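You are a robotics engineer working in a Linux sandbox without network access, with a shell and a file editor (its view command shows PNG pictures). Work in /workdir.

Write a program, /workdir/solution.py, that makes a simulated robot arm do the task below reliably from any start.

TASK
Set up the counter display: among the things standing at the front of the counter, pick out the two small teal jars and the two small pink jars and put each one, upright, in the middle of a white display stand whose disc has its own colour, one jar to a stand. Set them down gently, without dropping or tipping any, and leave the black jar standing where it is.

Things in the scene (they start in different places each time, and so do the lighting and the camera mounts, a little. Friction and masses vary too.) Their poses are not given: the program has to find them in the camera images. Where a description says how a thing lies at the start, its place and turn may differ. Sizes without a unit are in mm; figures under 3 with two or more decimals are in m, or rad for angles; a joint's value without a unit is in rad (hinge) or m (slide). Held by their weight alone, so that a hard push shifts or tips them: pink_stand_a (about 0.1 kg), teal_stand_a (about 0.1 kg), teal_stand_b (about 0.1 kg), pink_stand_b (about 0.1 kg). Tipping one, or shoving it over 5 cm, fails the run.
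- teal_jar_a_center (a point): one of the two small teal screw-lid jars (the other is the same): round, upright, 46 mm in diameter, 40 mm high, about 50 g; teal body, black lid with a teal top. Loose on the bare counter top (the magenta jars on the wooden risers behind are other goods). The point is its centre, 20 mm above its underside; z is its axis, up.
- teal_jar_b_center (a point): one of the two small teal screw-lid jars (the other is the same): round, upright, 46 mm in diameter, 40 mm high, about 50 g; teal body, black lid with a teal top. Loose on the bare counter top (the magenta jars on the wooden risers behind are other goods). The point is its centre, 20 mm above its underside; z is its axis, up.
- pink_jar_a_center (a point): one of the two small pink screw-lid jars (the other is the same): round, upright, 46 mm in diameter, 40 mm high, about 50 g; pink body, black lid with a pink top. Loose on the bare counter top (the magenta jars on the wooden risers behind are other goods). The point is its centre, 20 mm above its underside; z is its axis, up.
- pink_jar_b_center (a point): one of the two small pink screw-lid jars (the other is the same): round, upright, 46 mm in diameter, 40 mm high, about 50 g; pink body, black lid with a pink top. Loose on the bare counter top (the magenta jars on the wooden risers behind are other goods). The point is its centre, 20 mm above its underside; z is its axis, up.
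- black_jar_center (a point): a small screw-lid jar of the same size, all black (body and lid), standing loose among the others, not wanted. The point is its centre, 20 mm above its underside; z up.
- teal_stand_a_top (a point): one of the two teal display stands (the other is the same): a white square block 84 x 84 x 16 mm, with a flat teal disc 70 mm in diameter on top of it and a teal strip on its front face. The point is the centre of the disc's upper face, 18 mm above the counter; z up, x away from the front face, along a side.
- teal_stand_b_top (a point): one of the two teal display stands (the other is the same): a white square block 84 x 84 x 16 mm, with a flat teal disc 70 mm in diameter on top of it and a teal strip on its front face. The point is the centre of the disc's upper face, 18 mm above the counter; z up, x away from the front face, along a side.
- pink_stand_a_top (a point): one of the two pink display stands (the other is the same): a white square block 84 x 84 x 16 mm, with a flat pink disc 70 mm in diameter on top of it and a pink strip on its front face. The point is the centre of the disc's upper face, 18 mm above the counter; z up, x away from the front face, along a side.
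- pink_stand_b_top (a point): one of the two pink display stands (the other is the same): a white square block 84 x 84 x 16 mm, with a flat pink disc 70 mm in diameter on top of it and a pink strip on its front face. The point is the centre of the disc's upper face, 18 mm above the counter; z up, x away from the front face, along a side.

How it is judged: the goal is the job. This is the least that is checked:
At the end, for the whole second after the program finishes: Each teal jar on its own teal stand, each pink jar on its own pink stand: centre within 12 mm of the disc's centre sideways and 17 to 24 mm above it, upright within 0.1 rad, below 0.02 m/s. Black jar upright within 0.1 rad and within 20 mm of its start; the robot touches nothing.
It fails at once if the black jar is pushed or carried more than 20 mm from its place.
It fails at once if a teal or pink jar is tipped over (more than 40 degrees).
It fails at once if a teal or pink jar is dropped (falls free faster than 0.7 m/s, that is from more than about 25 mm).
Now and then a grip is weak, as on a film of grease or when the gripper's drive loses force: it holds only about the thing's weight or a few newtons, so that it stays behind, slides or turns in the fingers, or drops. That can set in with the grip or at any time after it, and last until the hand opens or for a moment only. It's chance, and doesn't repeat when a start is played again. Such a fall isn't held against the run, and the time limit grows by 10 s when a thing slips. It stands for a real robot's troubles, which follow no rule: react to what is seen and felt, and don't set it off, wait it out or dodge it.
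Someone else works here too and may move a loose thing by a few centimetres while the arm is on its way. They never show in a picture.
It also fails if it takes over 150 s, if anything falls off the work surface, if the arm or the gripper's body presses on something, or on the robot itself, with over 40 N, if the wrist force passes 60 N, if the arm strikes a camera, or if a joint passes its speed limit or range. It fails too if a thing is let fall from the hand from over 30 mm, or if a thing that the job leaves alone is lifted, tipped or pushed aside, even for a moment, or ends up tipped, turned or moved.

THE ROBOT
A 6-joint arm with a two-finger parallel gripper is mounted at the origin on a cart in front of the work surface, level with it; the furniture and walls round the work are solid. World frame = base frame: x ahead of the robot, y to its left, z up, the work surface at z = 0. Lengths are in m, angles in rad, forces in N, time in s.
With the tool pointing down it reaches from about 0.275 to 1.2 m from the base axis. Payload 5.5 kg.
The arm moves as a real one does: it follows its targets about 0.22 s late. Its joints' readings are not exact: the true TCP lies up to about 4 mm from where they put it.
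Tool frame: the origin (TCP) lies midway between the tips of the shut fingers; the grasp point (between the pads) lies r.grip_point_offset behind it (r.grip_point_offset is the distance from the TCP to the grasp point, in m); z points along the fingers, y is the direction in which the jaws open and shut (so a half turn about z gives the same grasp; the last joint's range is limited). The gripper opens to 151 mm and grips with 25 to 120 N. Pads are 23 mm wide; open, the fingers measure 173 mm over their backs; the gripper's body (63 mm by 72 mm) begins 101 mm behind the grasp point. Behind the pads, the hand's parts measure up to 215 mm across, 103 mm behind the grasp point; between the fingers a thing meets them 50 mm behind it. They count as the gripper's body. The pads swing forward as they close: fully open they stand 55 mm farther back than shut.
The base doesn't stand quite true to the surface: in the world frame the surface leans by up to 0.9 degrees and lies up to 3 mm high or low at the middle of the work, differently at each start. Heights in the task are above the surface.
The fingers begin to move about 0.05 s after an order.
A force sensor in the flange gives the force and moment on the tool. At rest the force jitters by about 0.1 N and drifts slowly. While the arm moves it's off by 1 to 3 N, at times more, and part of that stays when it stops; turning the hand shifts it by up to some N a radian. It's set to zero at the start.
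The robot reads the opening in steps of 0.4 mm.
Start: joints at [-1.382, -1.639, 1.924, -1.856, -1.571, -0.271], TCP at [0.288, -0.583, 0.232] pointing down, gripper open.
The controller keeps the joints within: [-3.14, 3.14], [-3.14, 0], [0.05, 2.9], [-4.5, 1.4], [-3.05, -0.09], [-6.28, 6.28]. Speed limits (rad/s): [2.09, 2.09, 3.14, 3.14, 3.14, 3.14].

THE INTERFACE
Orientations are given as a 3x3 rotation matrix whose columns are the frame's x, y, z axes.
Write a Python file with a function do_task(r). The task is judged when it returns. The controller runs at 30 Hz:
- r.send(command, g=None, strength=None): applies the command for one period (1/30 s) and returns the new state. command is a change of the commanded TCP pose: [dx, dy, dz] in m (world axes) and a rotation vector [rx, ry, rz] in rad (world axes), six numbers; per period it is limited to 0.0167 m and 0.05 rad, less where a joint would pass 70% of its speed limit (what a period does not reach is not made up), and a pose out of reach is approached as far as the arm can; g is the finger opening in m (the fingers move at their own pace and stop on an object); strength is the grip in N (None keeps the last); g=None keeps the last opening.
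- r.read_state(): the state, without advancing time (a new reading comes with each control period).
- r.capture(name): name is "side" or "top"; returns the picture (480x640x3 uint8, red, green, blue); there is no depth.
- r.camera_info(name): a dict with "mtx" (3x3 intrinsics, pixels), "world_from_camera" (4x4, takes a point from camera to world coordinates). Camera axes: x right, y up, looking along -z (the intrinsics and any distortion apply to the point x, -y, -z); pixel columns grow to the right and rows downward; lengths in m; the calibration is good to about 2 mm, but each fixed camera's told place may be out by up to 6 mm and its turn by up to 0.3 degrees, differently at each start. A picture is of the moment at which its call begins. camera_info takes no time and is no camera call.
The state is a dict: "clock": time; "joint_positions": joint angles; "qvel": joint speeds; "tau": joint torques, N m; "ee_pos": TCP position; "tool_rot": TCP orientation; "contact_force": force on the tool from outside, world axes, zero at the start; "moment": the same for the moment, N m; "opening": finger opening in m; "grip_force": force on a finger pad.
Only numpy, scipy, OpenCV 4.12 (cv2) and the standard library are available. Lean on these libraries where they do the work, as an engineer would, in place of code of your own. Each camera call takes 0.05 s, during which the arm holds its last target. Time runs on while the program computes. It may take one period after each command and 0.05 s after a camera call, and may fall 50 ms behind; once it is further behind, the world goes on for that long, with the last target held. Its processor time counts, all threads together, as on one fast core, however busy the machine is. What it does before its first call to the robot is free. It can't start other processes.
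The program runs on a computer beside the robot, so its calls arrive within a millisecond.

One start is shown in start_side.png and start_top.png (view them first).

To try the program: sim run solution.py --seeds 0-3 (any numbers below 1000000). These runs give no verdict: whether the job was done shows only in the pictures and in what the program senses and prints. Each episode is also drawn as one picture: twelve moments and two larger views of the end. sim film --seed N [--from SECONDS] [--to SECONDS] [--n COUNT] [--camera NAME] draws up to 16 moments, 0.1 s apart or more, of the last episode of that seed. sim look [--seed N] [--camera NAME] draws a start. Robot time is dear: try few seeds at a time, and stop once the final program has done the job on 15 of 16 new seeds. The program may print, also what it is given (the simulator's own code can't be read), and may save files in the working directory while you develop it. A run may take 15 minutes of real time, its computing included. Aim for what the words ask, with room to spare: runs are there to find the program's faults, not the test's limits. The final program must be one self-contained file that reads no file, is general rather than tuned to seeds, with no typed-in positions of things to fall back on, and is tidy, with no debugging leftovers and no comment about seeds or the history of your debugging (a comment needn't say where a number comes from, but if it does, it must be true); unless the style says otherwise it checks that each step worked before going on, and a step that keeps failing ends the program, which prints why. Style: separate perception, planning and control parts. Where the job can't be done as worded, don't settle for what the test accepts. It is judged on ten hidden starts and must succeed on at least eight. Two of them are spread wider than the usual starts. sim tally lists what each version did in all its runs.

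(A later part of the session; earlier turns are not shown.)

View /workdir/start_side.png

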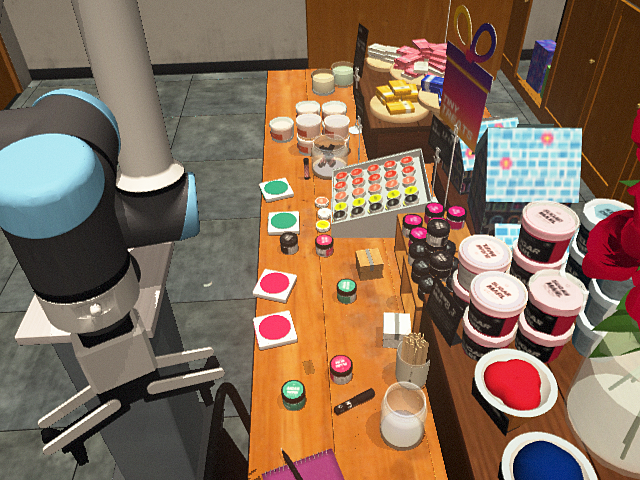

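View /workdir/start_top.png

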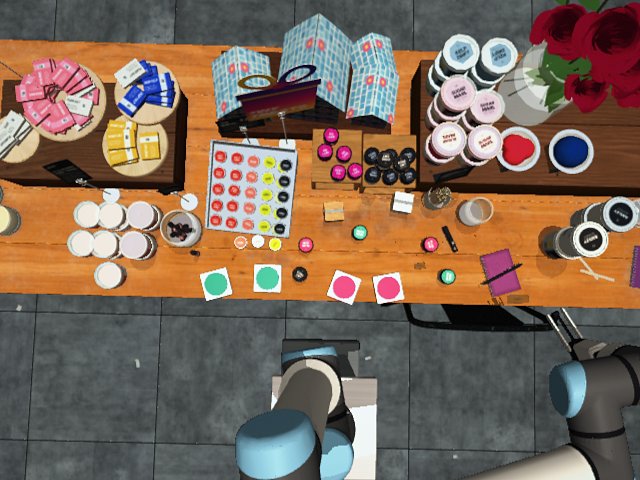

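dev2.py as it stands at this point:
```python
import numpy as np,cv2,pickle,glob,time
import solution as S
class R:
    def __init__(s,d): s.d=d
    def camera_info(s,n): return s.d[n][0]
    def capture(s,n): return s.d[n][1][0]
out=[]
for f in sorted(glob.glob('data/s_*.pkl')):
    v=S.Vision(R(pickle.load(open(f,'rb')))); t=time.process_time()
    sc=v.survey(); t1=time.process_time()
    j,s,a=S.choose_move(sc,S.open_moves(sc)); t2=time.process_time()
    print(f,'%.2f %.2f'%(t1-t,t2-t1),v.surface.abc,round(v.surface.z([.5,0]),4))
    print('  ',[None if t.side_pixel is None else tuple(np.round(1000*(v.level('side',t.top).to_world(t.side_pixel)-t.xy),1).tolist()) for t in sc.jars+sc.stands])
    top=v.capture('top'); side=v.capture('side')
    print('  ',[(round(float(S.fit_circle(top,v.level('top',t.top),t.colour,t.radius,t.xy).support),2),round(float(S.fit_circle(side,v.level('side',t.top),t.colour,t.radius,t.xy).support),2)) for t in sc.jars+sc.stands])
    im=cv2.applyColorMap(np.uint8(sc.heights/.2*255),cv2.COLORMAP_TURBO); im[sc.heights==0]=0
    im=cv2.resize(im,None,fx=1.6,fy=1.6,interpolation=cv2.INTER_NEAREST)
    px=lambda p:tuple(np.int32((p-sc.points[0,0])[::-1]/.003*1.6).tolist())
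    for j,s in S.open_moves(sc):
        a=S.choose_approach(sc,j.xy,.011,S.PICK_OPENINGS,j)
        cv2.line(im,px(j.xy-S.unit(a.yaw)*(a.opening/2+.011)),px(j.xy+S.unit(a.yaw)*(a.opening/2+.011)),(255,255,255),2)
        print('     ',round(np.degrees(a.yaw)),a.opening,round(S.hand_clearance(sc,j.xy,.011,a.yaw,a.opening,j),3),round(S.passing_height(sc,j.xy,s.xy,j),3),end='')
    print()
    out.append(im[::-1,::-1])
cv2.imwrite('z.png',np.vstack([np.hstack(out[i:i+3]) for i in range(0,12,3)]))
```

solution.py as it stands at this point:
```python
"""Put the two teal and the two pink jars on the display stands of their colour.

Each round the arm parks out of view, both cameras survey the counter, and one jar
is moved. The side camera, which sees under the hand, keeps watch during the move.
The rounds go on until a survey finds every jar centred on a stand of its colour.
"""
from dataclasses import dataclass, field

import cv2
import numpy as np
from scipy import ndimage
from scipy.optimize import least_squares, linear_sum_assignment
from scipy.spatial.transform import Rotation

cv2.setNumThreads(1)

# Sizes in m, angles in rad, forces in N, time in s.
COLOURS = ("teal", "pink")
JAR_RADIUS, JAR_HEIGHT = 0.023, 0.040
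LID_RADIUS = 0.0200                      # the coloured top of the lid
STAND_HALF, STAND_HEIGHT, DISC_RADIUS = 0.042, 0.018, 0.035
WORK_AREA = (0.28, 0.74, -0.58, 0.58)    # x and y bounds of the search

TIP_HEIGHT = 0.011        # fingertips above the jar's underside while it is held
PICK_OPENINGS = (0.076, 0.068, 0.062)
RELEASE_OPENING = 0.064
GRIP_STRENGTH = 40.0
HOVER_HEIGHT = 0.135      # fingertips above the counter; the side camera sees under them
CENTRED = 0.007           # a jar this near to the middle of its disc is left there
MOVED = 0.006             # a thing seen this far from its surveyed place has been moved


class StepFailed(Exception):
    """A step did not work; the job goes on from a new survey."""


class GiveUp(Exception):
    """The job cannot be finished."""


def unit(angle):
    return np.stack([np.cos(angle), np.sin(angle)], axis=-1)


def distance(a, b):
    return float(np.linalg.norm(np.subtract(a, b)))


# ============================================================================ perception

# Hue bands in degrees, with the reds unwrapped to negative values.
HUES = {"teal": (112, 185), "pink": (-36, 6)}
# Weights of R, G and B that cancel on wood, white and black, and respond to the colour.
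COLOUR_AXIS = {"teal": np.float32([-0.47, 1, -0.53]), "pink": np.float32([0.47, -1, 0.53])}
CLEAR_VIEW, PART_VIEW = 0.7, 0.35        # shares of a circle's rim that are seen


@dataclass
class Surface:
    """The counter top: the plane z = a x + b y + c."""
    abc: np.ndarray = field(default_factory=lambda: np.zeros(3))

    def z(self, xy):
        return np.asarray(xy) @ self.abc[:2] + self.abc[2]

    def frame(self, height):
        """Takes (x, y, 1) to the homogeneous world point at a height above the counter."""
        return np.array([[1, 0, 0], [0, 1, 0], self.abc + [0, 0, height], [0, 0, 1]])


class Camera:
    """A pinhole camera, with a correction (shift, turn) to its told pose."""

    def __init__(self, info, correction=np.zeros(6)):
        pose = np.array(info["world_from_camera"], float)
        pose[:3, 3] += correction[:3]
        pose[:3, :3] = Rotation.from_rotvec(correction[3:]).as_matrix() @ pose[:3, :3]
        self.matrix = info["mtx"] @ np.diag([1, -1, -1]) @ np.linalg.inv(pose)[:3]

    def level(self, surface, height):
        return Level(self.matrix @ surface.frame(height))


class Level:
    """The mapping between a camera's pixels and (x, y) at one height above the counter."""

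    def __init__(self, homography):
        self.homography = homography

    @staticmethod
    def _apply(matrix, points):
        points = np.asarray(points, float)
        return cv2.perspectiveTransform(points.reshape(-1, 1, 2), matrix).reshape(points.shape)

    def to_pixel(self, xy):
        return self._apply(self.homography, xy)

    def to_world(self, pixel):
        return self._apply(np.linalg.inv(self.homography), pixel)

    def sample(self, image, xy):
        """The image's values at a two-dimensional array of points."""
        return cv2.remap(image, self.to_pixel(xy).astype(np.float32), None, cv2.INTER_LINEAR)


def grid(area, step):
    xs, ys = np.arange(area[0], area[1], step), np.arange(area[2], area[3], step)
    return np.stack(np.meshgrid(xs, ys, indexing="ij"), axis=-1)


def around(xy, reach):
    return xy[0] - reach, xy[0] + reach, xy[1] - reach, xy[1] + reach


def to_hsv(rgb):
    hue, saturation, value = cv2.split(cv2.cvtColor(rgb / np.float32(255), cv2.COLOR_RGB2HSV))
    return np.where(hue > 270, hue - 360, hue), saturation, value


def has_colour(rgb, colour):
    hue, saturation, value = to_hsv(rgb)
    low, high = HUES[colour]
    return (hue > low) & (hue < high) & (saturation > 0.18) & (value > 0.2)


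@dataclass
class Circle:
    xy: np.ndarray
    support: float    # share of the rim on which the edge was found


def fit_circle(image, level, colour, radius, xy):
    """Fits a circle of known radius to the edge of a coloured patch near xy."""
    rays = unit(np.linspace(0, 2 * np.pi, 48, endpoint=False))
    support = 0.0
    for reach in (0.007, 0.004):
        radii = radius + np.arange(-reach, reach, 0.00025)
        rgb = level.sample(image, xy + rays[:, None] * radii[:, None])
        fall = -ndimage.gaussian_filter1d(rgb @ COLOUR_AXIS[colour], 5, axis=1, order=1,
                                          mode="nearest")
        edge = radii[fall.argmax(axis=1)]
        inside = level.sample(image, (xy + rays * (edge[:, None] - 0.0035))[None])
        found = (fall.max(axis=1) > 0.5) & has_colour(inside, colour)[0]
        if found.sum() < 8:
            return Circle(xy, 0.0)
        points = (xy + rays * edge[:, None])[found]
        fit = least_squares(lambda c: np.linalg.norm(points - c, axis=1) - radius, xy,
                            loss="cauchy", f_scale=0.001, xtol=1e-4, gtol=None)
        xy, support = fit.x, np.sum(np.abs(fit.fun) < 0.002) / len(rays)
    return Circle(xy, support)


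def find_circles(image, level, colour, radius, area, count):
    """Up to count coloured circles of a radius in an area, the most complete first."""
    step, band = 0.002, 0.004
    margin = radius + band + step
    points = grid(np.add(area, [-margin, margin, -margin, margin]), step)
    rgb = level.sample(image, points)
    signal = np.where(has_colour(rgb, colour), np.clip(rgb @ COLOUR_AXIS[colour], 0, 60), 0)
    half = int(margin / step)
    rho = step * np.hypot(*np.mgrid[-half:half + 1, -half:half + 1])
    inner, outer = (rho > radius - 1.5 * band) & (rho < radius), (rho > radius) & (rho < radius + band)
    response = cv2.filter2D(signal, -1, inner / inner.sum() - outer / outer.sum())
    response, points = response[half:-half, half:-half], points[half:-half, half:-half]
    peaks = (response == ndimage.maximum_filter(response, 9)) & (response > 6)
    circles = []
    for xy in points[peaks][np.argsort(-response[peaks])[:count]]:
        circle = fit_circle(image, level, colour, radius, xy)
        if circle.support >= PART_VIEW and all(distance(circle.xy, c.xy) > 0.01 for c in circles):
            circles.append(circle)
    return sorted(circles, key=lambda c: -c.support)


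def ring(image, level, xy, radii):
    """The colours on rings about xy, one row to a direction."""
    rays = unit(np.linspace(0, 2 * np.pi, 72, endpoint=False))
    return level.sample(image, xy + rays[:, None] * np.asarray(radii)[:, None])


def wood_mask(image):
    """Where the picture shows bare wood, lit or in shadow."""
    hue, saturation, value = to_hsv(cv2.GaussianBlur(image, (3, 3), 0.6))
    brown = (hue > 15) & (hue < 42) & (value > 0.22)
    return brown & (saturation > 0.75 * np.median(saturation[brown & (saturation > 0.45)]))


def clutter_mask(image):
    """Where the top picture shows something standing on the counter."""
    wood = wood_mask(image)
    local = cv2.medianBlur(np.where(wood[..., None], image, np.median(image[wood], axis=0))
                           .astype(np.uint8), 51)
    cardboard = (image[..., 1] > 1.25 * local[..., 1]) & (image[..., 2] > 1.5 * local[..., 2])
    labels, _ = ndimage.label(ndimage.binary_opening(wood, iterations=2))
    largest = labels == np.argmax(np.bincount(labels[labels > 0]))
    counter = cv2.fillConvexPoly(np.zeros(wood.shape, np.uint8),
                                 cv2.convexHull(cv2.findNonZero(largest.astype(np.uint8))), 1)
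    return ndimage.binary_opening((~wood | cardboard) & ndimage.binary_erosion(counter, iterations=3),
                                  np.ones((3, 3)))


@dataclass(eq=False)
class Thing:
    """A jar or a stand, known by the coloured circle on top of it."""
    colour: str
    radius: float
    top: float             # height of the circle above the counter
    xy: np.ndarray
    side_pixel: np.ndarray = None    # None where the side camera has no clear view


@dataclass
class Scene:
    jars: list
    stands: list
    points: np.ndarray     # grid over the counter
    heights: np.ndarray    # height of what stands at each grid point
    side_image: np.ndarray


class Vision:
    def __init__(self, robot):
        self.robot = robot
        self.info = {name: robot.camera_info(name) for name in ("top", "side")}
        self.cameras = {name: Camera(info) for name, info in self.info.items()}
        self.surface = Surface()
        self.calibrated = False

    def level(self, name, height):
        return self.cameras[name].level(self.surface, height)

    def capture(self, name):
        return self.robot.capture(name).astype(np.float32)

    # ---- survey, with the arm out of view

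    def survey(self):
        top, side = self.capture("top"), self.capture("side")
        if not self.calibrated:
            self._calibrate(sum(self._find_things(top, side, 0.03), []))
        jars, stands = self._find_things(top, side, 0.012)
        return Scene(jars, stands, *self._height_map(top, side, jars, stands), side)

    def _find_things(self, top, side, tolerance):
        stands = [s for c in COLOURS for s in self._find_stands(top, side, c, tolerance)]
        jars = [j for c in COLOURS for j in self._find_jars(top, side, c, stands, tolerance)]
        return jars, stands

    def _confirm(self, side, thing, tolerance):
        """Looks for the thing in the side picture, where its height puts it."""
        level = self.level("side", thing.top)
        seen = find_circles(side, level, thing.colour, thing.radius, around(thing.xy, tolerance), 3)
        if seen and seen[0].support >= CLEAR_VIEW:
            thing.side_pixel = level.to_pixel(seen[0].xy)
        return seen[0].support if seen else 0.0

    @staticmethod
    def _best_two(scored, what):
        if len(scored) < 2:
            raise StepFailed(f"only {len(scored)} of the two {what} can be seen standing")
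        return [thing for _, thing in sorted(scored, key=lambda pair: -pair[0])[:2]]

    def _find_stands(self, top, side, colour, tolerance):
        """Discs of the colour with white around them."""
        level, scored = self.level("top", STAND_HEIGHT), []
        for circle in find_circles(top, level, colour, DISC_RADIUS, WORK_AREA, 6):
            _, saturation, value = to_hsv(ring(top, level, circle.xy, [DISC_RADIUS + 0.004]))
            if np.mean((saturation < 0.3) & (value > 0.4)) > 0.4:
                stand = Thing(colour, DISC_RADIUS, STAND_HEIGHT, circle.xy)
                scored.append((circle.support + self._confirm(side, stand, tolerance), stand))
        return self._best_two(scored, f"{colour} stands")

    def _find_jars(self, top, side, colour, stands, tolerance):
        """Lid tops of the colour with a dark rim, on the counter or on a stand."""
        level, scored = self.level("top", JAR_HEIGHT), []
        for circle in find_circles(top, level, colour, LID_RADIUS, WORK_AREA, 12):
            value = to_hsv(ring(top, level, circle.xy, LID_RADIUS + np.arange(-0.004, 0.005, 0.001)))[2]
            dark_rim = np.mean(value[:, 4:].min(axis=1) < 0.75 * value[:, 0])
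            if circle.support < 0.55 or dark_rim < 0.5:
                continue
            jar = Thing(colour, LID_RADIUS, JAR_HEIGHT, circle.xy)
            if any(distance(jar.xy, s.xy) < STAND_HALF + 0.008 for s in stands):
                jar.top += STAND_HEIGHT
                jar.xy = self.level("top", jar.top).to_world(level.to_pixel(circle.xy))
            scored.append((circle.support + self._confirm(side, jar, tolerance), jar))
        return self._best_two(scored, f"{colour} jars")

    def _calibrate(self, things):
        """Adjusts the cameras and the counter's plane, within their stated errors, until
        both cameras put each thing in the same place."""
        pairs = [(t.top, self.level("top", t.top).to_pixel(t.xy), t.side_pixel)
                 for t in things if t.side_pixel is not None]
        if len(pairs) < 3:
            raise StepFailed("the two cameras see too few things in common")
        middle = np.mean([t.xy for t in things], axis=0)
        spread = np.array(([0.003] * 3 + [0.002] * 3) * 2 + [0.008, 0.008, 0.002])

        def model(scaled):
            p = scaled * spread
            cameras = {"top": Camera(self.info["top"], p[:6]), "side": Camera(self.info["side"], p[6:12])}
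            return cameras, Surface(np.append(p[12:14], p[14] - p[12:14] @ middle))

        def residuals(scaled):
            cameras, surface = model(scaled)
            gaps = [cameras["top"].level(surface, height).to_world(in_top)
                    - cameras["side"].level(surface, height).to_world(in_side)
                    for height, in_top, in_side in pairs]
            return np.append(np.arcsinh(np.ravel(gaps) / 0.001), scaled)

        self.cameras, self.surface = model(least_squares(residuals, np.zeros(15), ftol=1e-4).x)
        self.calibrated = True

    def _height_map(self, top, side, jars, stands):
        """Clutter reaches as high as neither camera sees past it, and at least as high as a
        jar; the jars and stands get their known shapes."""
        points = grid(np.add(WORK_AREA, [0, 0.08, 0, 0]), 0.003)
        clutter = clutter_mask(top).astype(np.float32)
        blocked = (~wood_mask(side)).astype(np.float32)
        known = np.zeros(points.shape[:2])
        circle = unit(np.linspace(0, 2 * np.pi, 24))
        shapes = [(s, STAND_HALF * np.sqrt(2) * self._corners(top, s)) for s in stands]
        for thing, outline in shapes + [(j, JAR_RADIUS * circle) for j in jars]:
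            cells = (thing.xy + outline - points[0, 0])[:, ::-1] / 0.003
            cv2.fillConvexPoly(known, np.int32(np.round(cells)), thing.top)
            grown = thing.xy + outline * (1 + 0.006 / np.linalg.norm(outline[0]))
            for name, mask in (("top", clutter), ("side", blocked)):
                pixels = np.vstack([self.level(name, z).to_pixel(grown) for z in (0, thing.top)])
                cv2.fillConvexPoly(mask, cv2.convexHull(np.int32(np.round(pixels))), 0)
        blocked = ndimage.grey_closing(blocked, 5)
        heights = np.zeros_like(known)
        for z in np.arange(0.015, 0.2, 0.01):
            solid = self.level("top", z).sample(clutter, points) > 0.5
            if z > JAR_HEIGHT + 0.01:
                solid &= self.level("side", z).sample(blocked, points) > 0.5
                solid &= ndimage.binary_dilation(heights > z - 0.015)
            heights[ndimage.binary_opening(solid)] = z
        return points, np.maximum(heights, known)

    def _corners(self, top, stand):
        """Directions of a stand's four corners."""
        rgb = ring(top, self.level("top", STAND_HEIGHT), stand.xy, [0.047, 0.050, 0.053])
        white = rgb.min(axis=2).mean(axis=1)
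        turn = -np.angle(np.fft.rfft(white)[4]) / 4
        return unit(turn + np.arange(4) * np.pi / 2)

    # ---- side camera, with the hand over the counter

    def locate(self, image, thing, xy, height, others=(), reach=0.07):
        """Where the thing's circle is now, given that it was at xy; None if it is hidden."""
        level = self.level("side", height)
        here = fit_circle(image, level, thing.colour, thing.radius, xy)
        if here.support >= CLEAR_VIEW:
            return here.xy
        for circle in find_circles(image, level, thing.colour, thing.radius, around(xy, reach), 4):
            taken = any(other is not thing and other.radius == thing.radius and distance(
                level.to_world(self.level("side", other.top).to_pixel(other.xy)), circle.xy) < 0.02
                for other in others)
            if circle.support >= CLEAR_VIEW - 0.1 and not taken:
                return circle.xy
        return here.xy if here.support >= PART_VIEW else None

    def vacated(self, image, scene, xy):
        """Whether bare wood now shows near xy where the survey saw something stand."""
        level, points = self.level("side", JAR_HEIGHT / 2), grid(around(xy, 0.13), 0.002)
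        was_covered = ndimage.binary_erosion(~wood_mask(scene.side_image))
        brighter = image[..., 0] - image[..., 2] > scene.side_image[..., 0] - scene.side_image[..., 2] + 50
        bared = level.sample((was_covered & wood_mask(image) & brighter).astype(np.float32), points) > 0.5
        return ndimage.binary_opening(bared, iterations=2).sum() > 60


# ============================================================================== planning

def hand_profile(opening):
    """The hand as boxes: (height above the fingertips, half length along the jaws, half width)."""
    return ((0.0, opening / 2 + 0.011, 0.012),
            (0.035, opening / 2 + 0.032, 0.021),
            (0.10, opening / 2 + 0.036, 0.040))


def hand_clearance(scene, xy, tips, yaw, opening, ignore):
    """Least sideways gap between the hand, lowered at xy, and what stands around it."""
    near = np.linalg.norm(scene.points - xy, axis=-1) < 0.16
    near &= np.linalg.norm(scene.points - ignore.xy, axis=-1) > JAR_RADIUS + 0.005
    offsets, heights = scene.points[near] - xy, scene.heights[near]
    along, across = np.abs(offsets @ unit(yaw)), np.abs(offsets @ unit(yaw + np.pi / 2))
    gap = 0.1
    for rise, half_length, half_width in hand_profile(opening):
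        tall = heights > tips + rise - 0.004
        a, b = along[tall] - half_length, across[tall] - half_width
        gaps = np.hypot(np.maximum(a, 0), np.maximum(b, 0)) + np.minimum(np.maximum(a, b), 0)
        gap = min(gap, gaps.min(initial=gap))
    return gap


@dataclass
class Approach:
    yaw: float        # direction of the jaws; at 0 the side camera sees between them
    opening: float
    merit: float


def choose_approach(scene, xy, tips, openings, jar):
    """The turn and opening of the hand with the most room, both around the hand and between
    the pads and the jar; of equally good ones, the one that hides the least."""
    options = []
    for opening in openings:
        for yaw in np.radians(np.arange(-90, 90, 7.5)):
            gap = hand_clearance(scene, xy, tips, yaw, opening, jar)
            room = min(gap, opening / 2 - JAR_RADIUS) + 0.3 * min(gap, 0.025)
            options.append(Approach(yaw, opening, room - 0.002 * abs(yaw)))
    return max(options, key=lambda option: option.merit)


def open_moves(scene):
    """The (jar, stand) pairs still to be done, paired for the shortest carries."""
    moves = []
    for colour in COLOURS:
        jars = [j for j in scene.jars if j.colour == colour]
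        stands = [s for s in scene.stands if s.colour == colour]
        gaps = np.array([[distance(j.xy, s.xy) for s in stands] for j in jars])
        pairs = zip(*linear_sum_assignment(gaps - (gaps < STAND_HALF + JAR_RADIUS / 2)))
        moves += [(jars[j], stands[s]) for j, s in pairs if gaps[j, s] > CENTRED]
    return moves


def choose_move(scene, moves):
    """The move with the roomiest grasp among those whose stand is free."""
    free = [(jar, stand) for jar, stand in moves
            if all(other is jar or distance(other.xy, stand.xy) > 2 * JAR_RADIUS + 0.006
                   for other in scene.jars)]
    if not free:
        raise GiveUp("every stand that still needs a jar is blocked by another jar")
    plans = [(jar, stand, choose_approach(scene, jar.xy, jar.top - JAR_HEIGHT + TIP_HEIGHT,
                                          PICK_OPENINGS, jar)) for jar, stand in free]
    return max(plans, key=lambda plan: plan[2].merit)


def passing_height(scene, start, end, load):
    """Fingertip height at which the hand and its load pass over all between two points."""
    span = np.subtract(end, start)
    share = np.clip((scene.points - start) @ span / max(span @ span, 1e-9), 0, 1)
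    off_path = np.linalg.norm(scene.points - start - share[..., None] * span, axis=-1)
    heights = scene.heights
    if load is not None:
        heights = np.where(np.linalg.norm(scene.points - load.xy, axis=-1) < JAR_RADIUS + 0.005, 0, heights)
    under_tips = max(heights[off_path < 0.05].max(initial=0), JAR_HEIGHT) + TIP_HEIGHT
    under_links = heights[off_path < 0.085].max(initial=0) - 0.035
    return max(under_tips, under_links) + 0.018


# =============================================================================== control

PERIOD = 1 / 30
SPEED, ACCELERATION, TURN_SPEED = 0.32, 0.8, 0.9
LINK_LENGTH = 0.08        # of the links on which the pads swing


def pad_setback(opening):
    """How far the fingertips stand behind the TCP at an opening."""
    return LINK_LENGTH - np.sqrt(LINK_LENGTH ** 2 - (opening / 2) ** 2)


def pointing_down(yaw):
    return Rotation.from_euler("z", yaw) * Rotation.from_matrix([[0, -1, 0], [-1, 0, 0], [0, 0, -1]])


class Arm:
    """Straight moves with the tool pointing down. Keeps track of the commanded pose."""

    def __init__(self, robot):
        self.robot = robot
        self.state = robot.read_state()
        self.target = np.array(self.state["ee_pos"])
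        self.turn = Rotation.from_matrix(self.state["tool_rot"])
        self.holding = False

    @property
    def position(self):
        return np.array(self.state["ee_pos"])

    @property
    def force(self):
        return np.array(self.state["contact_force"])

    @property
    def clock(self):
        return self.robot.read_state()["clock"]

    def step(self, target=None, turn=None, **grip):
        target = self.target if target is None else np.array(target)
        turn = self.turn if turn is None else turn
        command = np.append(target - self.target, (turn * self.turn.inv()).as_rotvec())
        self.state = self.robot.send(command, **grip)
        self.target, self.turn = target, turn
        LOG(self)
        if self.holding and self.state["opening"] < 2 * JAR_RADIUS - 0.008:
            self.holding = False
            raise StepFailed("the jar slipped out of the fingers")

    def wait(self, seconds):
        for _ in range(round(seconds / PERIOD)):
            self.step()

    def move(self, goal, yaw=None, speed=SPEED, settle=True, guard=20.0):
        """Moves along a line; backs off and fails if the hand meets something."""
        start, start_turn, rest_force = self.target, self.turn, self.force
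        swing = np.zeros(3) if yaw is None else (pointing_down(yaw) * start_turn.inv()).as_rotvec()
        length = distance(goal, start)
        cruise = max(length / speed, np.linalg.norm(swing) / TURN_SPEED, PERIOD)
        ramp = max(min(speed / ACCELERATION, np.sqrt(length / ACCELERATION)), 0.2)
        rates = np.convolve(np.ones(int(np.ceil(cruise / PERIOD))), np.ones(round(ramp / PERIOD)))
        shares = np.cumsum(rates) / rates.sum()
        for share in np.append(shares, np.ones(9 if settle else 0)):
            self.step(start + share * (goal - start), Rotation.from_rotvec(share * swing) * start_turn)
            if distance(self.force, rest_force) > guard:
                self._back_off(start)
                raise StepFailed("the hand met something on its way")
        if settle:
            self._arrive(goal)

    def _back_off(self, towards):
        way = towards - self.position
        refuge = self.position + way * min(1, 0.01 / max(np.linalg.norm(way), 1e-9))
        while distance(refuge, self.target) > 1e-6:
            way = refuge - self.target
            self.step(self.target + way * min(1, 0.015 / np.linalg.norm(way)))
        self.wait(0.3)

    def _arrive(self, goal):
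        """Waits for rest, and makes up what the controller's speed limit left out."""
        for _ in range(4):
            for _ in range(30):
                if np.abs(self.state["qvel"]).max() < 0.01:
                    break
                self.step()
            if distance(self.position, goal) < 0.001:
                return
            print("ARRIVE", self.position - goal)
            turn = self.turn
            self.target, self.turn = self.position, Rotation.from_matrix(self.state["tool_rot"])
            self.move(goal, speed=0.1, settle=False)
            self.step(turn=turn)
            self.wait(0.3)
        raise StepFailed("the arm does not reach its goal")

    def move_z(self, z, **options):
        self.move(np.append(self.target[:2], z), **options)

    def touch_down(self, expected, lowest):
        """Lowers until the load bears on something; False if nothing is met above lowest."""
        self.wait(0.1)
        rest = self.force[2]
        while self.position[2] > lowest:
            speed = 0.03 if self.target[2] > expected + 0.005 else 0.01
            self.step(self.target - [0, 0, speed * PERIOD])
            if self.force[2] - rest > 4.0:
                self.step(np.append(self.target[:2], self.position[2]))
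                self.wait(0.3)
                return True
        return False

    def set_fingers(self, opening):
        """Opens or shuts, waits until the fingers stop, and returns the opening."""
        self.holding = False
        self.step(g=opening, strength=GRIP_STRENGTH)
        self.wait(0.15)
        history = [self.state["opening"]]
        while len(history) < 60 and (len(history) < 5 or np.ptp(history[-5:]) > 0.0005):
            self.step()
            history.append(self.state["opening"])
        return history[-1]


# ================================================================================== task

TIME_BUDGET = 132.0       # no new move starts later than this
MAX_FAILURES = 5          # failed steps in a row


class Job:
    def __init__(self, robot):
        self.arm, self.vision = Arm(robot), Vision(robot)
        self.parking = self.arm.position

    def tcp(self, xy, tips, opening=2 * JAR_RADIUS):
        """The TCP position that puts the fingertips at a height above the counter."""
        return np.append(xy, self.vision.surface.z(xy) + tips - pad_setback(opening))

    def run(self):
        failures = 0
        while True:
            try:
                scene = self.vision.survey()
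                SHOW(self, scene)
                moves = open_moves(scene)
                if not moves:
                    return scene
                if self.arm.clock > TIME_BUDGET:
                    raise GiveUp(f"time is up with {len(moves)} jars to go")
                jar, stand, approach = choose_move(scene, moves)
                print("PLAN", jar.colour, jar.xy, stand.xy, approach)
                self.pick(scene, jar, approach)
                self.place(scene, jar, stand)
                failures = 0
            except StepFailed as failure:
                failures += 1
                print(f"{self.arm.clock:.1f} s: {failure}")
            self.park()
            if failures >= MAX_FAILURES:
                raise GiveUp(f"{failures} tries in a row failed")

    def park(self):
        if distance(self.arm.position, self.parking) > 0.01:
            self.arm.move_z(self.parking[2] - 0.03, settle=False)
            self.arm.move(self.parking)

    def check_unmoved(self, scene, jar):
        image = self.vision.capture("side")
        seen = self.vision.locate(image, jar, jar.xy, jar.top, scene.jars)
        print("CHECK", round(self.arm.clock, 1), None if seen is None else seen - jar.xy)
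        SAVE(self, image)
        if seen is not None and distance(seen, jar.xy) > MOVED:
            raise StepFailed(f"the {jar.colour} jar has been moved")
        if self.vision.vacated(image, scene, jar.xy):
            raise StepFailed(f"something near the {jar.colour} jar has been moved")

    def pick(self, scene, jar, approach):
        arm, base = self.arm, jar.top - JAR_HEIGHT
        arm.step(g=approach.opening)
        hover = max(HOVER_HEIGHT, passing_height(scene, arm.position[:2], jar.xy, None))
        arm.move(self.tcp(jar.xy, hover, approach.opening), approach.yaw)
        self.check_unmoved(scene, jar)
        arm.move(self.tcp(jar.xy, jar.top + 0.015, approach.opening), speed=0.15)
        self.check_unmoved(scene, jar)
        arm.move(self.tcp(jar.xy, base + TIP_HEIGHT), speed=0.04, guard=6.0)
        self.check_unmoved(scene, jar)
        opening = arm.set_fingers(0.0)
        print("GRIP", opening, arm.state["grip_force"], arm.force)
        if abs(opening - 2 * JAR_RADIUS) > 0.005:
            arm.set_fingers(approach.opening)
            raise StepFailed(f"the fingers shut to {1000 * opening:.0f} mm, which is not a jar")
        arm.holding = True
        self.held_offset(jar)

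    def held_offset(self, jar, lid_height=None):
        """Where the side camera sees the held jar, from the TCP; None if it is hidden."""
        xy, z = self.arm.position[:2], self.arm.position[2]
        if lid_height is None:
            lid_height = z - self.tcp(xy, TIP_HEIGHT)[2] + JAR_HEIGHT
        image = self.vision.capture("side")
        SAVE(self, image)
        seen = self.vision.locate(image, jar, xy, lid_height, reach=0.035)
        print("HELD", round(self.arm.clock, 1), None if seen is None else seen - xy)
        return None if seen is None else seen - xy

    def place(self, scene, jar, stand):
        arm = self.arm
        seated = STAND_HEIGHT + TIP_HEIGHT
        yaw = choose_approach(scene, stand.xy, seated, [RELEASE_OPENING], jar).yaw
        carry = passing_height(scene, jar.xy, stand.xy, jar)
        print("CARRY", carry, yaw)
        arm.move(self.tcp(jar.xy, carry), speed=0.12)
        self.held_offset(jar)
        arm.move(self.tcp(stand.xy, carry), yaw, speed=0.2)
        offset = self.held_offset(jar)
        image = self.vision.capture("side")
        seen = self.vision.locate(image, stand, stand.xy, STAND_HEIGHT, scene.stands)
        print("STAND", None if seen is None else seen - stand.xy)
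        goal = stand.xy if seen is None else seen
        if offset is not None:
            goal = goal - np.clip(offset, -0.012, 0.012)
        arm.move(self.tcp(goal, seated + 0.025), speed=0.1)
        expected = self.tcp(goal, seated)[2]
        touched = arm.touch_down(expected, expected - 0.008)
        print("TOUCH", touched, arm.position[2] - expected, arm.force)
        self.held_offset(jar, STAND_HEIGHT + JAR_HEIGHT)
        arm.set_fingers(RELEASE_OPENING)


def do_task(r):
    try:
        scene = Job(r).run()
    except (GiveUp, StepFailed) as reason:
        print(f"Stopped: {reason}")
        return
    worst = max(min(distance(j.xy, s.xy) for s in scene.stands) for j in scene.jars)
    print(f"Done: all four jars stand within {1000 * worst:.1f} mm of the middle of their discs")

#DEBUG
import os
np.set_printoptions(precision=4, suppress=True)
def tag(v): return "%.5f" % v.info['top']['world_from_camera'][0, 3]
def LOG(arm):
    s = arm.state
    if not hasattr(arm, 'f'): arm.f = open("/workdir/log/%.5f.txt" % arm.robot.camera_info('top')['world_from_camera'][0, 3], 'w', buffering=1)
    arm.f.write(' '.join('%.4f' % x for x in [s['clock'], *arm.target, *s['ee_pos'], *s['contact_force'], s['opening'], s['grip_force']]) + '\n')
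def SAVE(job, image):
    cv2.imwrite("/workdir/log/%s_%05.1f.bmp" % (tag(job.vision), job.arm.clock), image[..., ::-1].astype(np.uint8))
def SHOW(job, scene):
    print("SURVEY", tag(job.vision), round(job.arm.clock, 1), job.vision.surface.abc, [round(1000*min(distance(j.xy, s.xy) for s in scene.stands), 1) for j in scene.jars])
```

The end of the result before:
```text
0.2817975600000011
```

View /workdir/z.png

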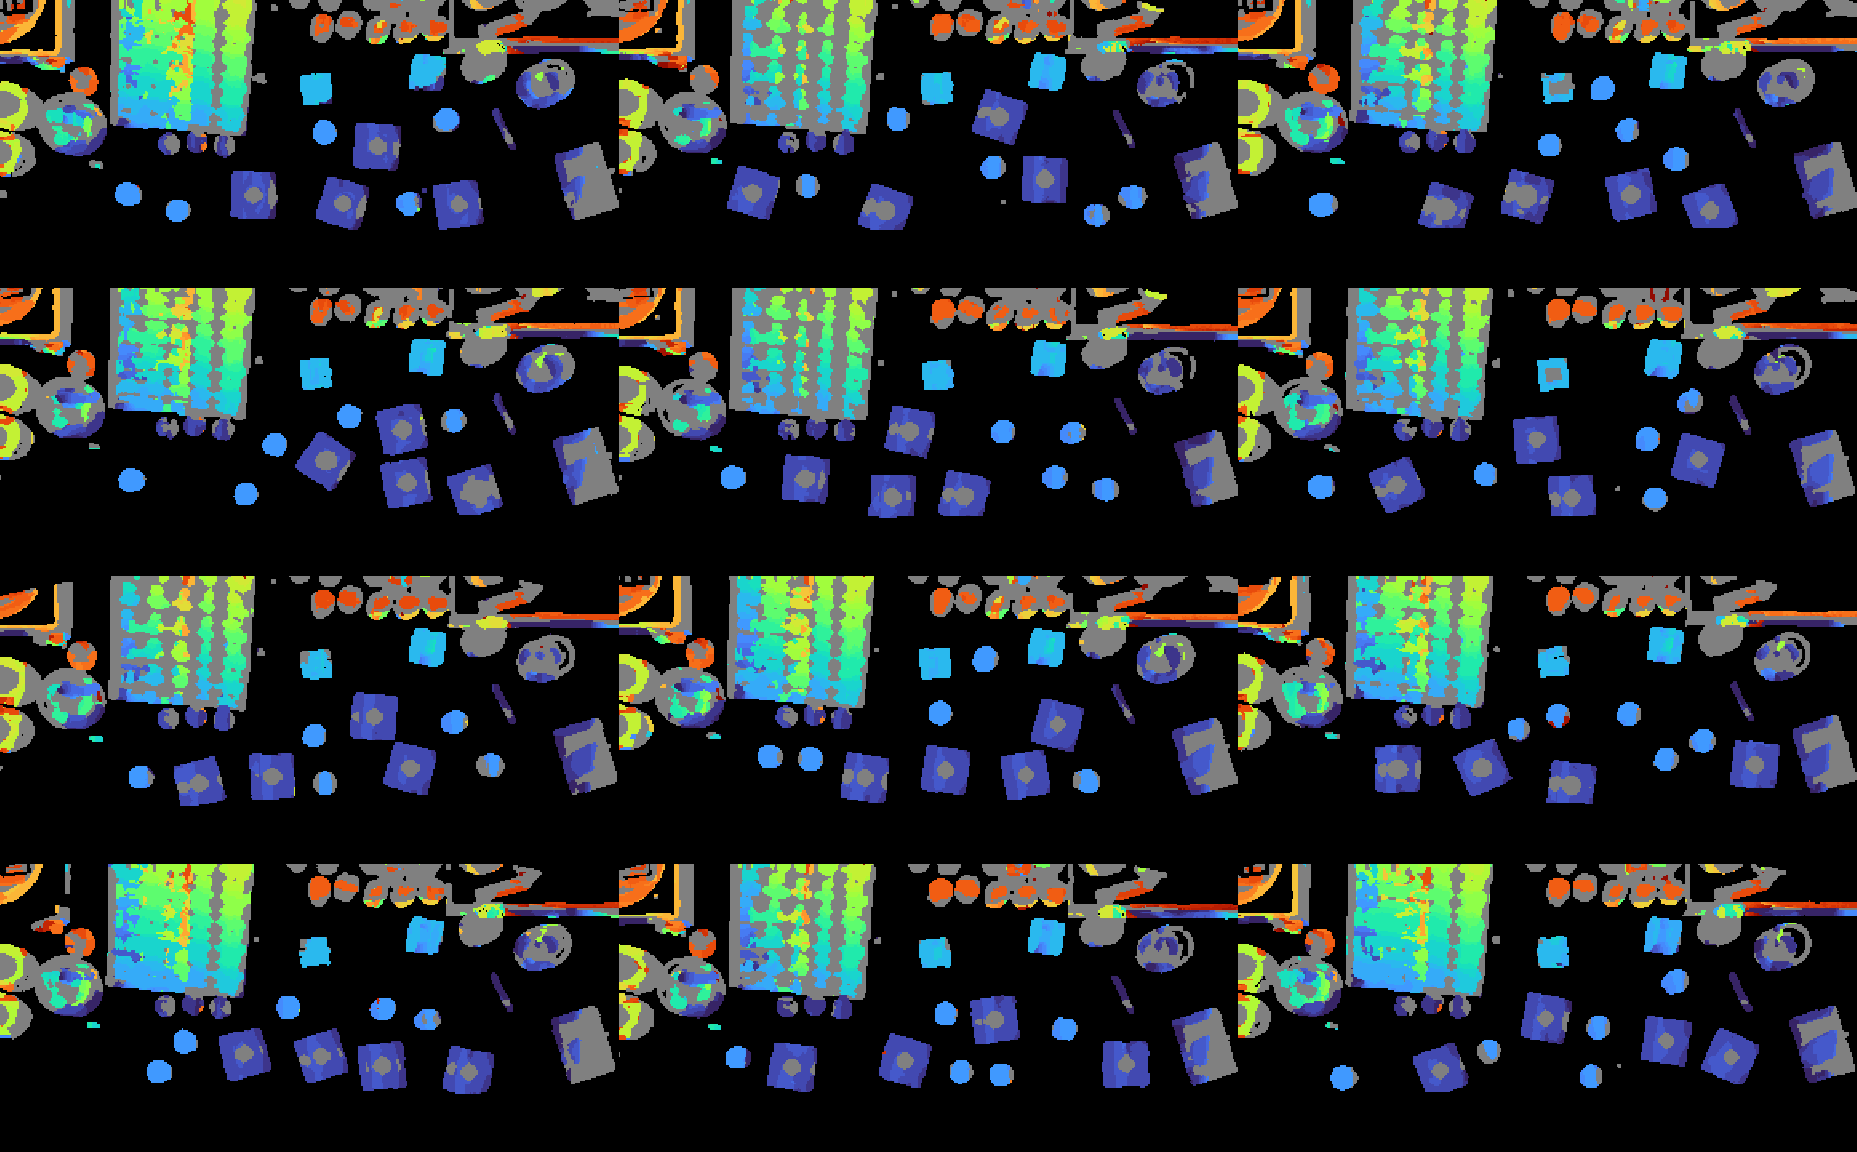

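```bash
cd /workdir; cat > ed.py <<'E'
import re
s=open('solution.py').read()
def rep(a,b,new):
    global s
    i=s.index(a); j=s.index(b,i); s=s[:i]+new+s[j:]
def sub(a,b):
    global s
    assert s.count(a)==1,a; s=s.replace(a,b)
sub("np.where(has_colour(rgb, colour), np.clip(rgb @ COLOUR_AXIS[colour], 0, 60), 0)","np.where(has_colour(rgb, colour), np.maximum(rgb @ COLOUR_AXIS[colour], 0), 0)")
sub("(response > 6)","(response > 4)")
rep("    return ndimage.binary_opening((~wood | cardboard)","@dataclass(eq=False)",'''    clutter = (~wood | cardboard) & ndimage.binary_erosion(counter, iterations=3)
    labels, _ = ndimage.label(ndimage.binary_opening(clutter, np.ones((3, 3))))
    return (labels > 0) & (np.bincount(labels.ravel())[labels] >= 18)


''')
rep("    def _find_jars(","    def _calibrate(",'''    def _find_jars(self, top, side, colour, stands, tolerance):
        """Lid tops of the colour with a dark rim, on the counter or on a stand."""
        searches = [(JAR_HEIGHT + STAND_HEIGHT, around(s.xy, ON_STAND), 3) for s in stands]
        searches.append((JAR_HEIGHT, WORK_AREA, 16))
        scored = []
        for height, area, count in searches:
            level = self.level("top", height)
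            for circle in find_circles(top, level, colour, LID_RADIUS, area, count):
                if circle.support < 0.5 or any(distance(circle.xy, j.xy) < JAR_RADIUS for _, j in scored):
                    continue
                on_stand = any(distance(circle.xy, s.xy) < ON_STAND for s in stands)
                radii = LID_RADIUS + np.arange(-0.004, 0.005, 0.001)
                value = to_hsv(ring(top, level, circle.xy, radii))[2]
                dark_rim = np.mean(value[:, 4:].min(axis=1) < 0.8 * value[:, 0])
                if dark_rim > 0.45 and (on_stand or height == JAR_HEIGHT):
                    jar = Thing(colour, LID_RADIUS, height, circle.xy)
                    scored.append((circle.support + self._confirm(side, jar, tolerance), jar))
        return self._best_two(scored, f"{colour} jars")

''')
sub("WORK_AREA = (","ON_STAND = 0.048                         # a jar this near to a stand's middle rests on it\nWORK_AREA = (")
sub('''        """Clutter reaches as high as neither camera sees past it, and at least as high as a
        jar; the jars and stands get their known shapes."""''','''        """Clutter is taken to be at least as high as a jar, and to go on up until the side
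        camera sees past it or stereo has found its top. Jars and stands have known shapes."""''')
sub('''        heights = np.zeros_like(known)
''','''        ceiling = self._stereo_ceiling(top, side, points)
        heights = np.zeros_like(known)
''')
sub('''                solid &= ndimage.binary_dilation(heights > z - 0.015)''','''                solid &= self.level("top", z).sample(ceiling, points) > z
                solid &= ndimage.binary_dilation(heights > z - 0.015)''')
sub('''    def _corners(''','''    def _stereo_ceiling(self, top, side, points):
        """For each pixel of the top picture, a bound on the height of what it shows, from the
        heights at which the two pictures match nearby. Pale patches may be glass and give none."""
        left, upper, width, rows = cv2.boundingRect(np.int32(
            self.level("top", 0.1).to_pixel(points).reshape(-1, 2)))
        window = np.s_[max(upper, 0):upper + rows, max(left, 0):left + width]
        pixels = np.dstack(np.indices(top.shape[:2])[::-1])[window]
        patch, heights = top[window], np.arange(0.005, 0.2, 0.005)
        match = np.array([similarity(patch, self.level("side", z).sample(
            side, self.level("top", z).to_world(pixels))) for z in heights])
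        _, saturation, value = to_hsv(patch)
        trusted = (match.max(axis=0) > 0.55) & ((saturation > 0.5) | (value < 0.35))
        trusted = ndimage.binary_opening(trusted & ~wood_mask(top)[window], np.ones((2, 2)))
        found = ndimage.maximum_filter(np.where(trusted, heights[match.argmax(axis=0)], 0), 23)
        ceiling = np.ones(top.shape[:2], np.float32)
        ceiling[window] = np.where(found > 0, found + 0.012, 1)
        return ceiling

    def _corners(''')
sub('''@dataclass(eq=False)''','''def similarity(a, b):
    """Local correlation of two colour pictures, less their difference in tint."""
    def mean(x):
        return cv2.blur(x, (11, 11))

    def total(x):
        return cv2.transform(x, np.ones((1, 3), np.float32))

    mean_a, mean_b = mean(a), mean(b)
    spread = (total(mean(a * a) - mean_a ** 2) + 150) * (total(mean(b * b) - mean_b ** 2) + 150)
    tint_a, tint_b = (m / np.maximum(total(m), 60)[..., None] for m in (mean_a, mean_b))
    return total(mean(a * b) - mean_a * mean_b) / np.sqrt(spread) - 1.5 * total(np.abs(tint_a - tint_b))


@dataclass(eq=False)''')
rep("def hand_clearance(","@dataclass\nclass Approach",'''def surroundings(scene, jar):
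    """The occupied grid points and their heights, without the jar that is being handled."""
    occupied = scene.heights > 0
    if jar is not None:
        occupied &= np.linalg.norm(scene.points - jar.xy, axis=-1) > JAR_RADIUS + 0.005
    return scene.points[occupied], scene.heights[occupied]


def hand_clearance(offsets, heights, tips, yaw, opening):
    """Least sideways gap between the lowered hand and the things at the given offsets."""
    along, across = np.abs(offsets @ unit(yaw)), np.abs(offsets @ unit(yaw + np.pi / 2))
    gap = 0.1
    for rise, half_length, half_width in hand_profile(opening):
        tall = heights > tips + rise - 0.004
        a, b = along[tall] - half_length, across[tall] - half_width
        gaps = np.hypot(np.maximum(a, 0), np.maximum(b, 0)) + np.minimum(np.maximum(a, b), 0)
        gap = gaps.min(initial=gap)
    return gap


''')
sub('''    options = []
''','''    points, heights = surroundings(scene, jar)
    near = np.linalg.norm(points - xy, axis=-1) < 0.13
    options = []
''')
sub("hand_clearance(scene, xy, tips, yaw, opening, jar)","hand_clearance(points[near] - xy, heights[near], tips, yaw, opening)")
rep("    span = np.subtract(end, start)","    under_tips =",'''    points, heights = surroundings(scene, load)
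    span = np.subtract(end, start)
    share = np.clip((points - start) @ span / max(span @ span, 1e-9), 0, 1)
    off_path = np.linalg.norm(points - start - share[:, None] * span, axis=-1)
''')
sub("off_path < 0.05]","off_path < 0.045]"); sub("off_path < 0.085]","off_path < 0.075]")
sub("under_links) + 0.018","under_links) + 0.014")
rep("    def touch_down(","    def set_fingers(",'''    def touch_down(self, creep_from, lowest):
        """Lowers until the load bears on something, slowly below the height creep_from."""
        self.wait(0.1)
        rest = self.force[2]
        while self.force[2] - rest < 4.5:
            if self.position[2] < lowest:
                raise StepFailed("nothing was felt under the jar")
            speed = 0.03 if self.target[2] > creep_from else 0.009
            self.step(self.target - [0, 0, speed * PERIOD])
        self.step(np.append(self.target[:2], self.position[2]))
        self.wait(0.3)

''')
sub("TIME_BUDGET = 132.0","TIME_BUDGET = 130.0")
sub('''                self.pick(scene, jar, approach)
                self.place(scene, jar, stand)
''','''                self.grasp(scene, jar, approach)
                self.transfer(scene, jar, stand)
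''')
sub("def pick(","def grasp(")
rep("        self.held_offset(jar)\n\n    def held","def do_task",'''
    def lid_offset(self, image, jar, lid_height):
        """Where the side camera sees the held jar, from the TCP; None if it is hidden."""
        xy = self.arm.position[:2]
        seen = self.vision.locate(image, jar, xy, lid_height, reach=0.035)
        SAVE(self, image)
        print("HELD", round(self.arm.clock, 1), None if seen is None else seen - xy, round(self.arm.state["grip_force"], 1))
        return None if seen is None else seen - xy

    def transfer(self, scene, jar, stand):
        """Carries the held jar to its stand. If that goes wrong, it goes back where it was."""
        height = passing_height(scene, jar.xy, stand.xy, jar)
        try:
            offset = self.lift(jar)
            self.carry(scene, jar, stand, height)
            self.seat(scene, jar, stand, offset)
        except StepFailed:
            if self.arm.holding:
                self.put_back(jar, height)
            raise
        self.arm.set_fingers(RELEASE_OPENING)

    def lift(self, jar):
        """Raises the jar a little, checks that it came along, and returns its place in the hand."""
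        rise = 0.014
        before = self.lid_offset(self.vision.capture("side"), jar, jar.top)
        self.arm.move_z(self.arm.target[2] + rise, speed=0.06)
        after = self.lid_offset(self.vision.capture("side"), jar, jar.top + rise)
        if before is not None and after is not None and distance(before, after) > SLID:
            raise StepFailed("the jar slides in the fingers")
        if self.arm.state["grip_force"] < GRIP_STRENGTH / 3:
            raise StepFailed("the grip is weak")
        return np.zeros(2) if after is None else np.clip(after, -0.012, 0.012)

    def carry(self, scene, jar, stand, height):
        yaw = choose_approach(scene, stand.xy, SEATED, [RELEASE_OPENING], jar).yaw
        print("CARRY", height, yaw)
        self.arm.move(self.tcp(jar.xy, height), speed=0.15, settle=False)
        self.arm.wait(0.15)
        self.arm.move(self.tcp(stand.xy, height), yaw, speed=0.22)

    def locate_stand(self, image, scene, stand, xy):
        seen = self.vision.locate(image, stand, xy, STAND_HEIGHT, scene.stands)
        print("STAND", None if seen is None else seen - stand.xy)
        return xy if seen is None else seen

    def seat(self, scene, jar, stand, offset):
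        """Sets the jar on the disc, and shifts it until the side camera sees it in the middle."""
        arm, image = self.arm, self.vision.capture("side")
        middle = self.locate_stand(image, scene, stand, stand.xy)
        lid_height = JAR_HEIGHT + arm.position[2] - self.tcp(arm.position[:2], TIP_HEIGHT)[2]
        now = self.lid_offset(image, jar, lid_height)
        may_hang_low = now is None or distance(now, offset) > 1.5 * SLID
        goal = middle - offset
        arm.move(self.tcp(goal, SEATED + 0.03), speed=0.1, guard=10.0)
        for shifts_left in (2, 1, 0):
            expected = self.tcp(goal, SEATED)[2]
            arm.touch_down(np.inf if may_hang_low else expected + 0.006, expected - STAND_HEIGHT - 0.008)
            print("TOUCH", arm.position[2] - expected, arm.force)
            image = self.vision.capture("side")
            middle = self.locate_stand(image, scene, stand, middle)
            seen = self.lid_offset(image, jar, STAND_HEIGHT + JAR_HEIGHT)
            error = middle - arm.position[:2] - (offset if seen is None else seen)
            if np.linalg.norm(error) < CENTRED / 2 or not shifts_left:
                break
            goal, may_hang_low = goal + error, True
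            arm.move_z(max(arm.target[2], expected) + 0.005, speed=0.04)
            arm.move(np.append(goal, arm.target[2]), speed=0.04, guard=8.0)
        if np.linalg.norm(error) > 3 * CENTRED:
            raise StepFailed("the jar does not come to rest on its disc")

    def put_back(self, jar, height):
        arm, rest = self.arm, self.tcp(jar.xy, jar.top - JAR_HEIGHT + TIP_HEIGHT)
        if distance(arm.position[:2], jar.xy) > 0.003:
            arm.move(self.tcp(arm.target[:2], height), speed=0.1)
            arm.move(self.tcp(jar.xy, height), speed=0.2)
        arm.move_z(min(arm.target[2], rest[2] + 0.03), speed=0.1, guard=10.0)
        try:
            arm.touch_down(np.inf, rest[2] - 0.004)
        except StepFailed:
            pass    # A weak grip lets the jar slide up unfelt; it is down all the same.
        arm.set_fingers(RELEASE_OPENING)


''')
sub("PICK_OPENINGS =","SEATED = STAND_HEIGHT + TIP_HEIGHT\nPICK_OPENINGS =")
sub("has been moved\n\n\nclass StepF","has been moved\nSLID = 0.006              # a held jar seen this far from its place in the hand has slid\n\n\nclass StepF")
sub('''        top, side = self.capture("top"), self.capture("side")
''','''        top, side = self.capture("top"), self.capture("side")
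        DUMP(self, top, side)
''')
s+='''def DUMP(v, top, side):
    if not hasattr(v.robot, 'read_state'): return
    import pickle
    pickle.dump({n: (v.info[n], [i.astype(np.uint8)]) for n, i in (("top", top), ("side", side))}, open("/workdir/data/r_%s_%05.1f.pkl" % (tag(v), v.robot.read_state()['clock']), "wb"))
'''
open('solution.py','w').write(s)
E
python3 ed.py; sed -i 's/round(S.hand_clearance(sc,j.xy,.011,a.yaw,a.opening,j),3)/round(S.hand_clearance(S.surroundings(sc,j)[0]-j.xy,S.surroundings(sc,j)[1],.011,a.yaw,a.opening),3)/' dev2.py; python3 dev2.py | grep -v '\[('
```

View /workdir/z.png

```text
data/s_0.42818.pkl 0.76 0.04 [ 0.0047 -0.0034 -0.002 ] 0.0003
      -15 0.076 0.029 0.09      -60 0.076 0.016 0.065      0 0.076 0.036 0.065      -82 0.076 0.016 0.065
data/s_0.43667.pkl 0.72 0.04 [0.0006 0.0148 0.0001] 0.0004
      0 0.076 0.023 0.07      -22 0.062 0.001 0.174      -53 0.076 0.013 0.065      38 0.076 0.016 0.065
data/s_0.43788.pkl 0.66 0.04 [ 0.0101 -0.0046 -0.0052] -0.0002
      -7 0.076 0.022 0.065      -60 0.076 0.025 0.065      38 0.062 0.004 0.144      45 0.076 0.029 0.065
data/s_0.44175.pkl 0.67 0.04 [ 0.0039  0.0097 -0.0013] 0.0006
      0 0.076 0.034 0.065      0 0.062 0.01 0.065      0 0.076 0.035 0.065      0 0.076 0.025 0.065
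data/s_0.44324.pkl 0.64 0.03 [-0.0025 -0.0036  0.0006] -0.0006
      0 0.076 0.043 0.065      38 0.076 0.03 0.065      0 0.076 0.034 0.065      -45 0.076 0.027 0.09
data/s_0.44961.pkl 0.68 0.04 [-0.0051 -0.0015  0.0026] 0.0
      0 0.076 0.034 0.065      -68 0.076 0.024 0.09      7 0.076 0.026 0.065      -15 0.076 0.027 0.065
data/s_0.45013.pkl 0.67 0.04 [ 0.0021  0.0075 -0.0002] 0.0008
      45 0.076 0.024 0.065      7 0.076 0.026 0.065      15 0.076 0.026 0.065      -30 0.076 0.024 0.065
data/s_0.46025.pkl 0.67 0.04 [-0.0026  0.0068  0.0019] 0.0006
      -45 0.068 0.011 0.065      -82 0.062 0.003 0.154      -22 0.076 0.03 0.065      -60 0.076 0.025 0.065
data/s_0.46079.pkl 0.70 0.03 [-0.0029 -0.0016  0.002 ] 0.0006
      53 0.076 0.018 0.07      0 0.076 0.031 0.065      0 0.076 0.034 0.065      0 0.076 0.035 0.07
data/s_0.46487.pkl 0.67 0.04 [-0.0046  0.008   0.0027] 0.0004
      15 0.076 0.014 0.065      -45 0.076 0.026 0.065      -82 0.068 0.014 0.065      15 0.076 0.026 0.065
data/s_0.47536.pkl 0.70 0.04 [-0.0045  0.003   0.0023] 0.0
      -45 0.076 0.02 0.065      0 0.076 0.015 0.065      7 0.076 0.025 0.065      0 0.076 0.066 0.065
data/s_0.47876.pkl 0.67 0.04 [-0.0037  0.0025  0.0009] -0.001
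      75 0.076 0.019 0.144      30 0.076 0.017 0.065      -30 0.076 0.031 0.065      -7 0.076 0.022 0.07
```

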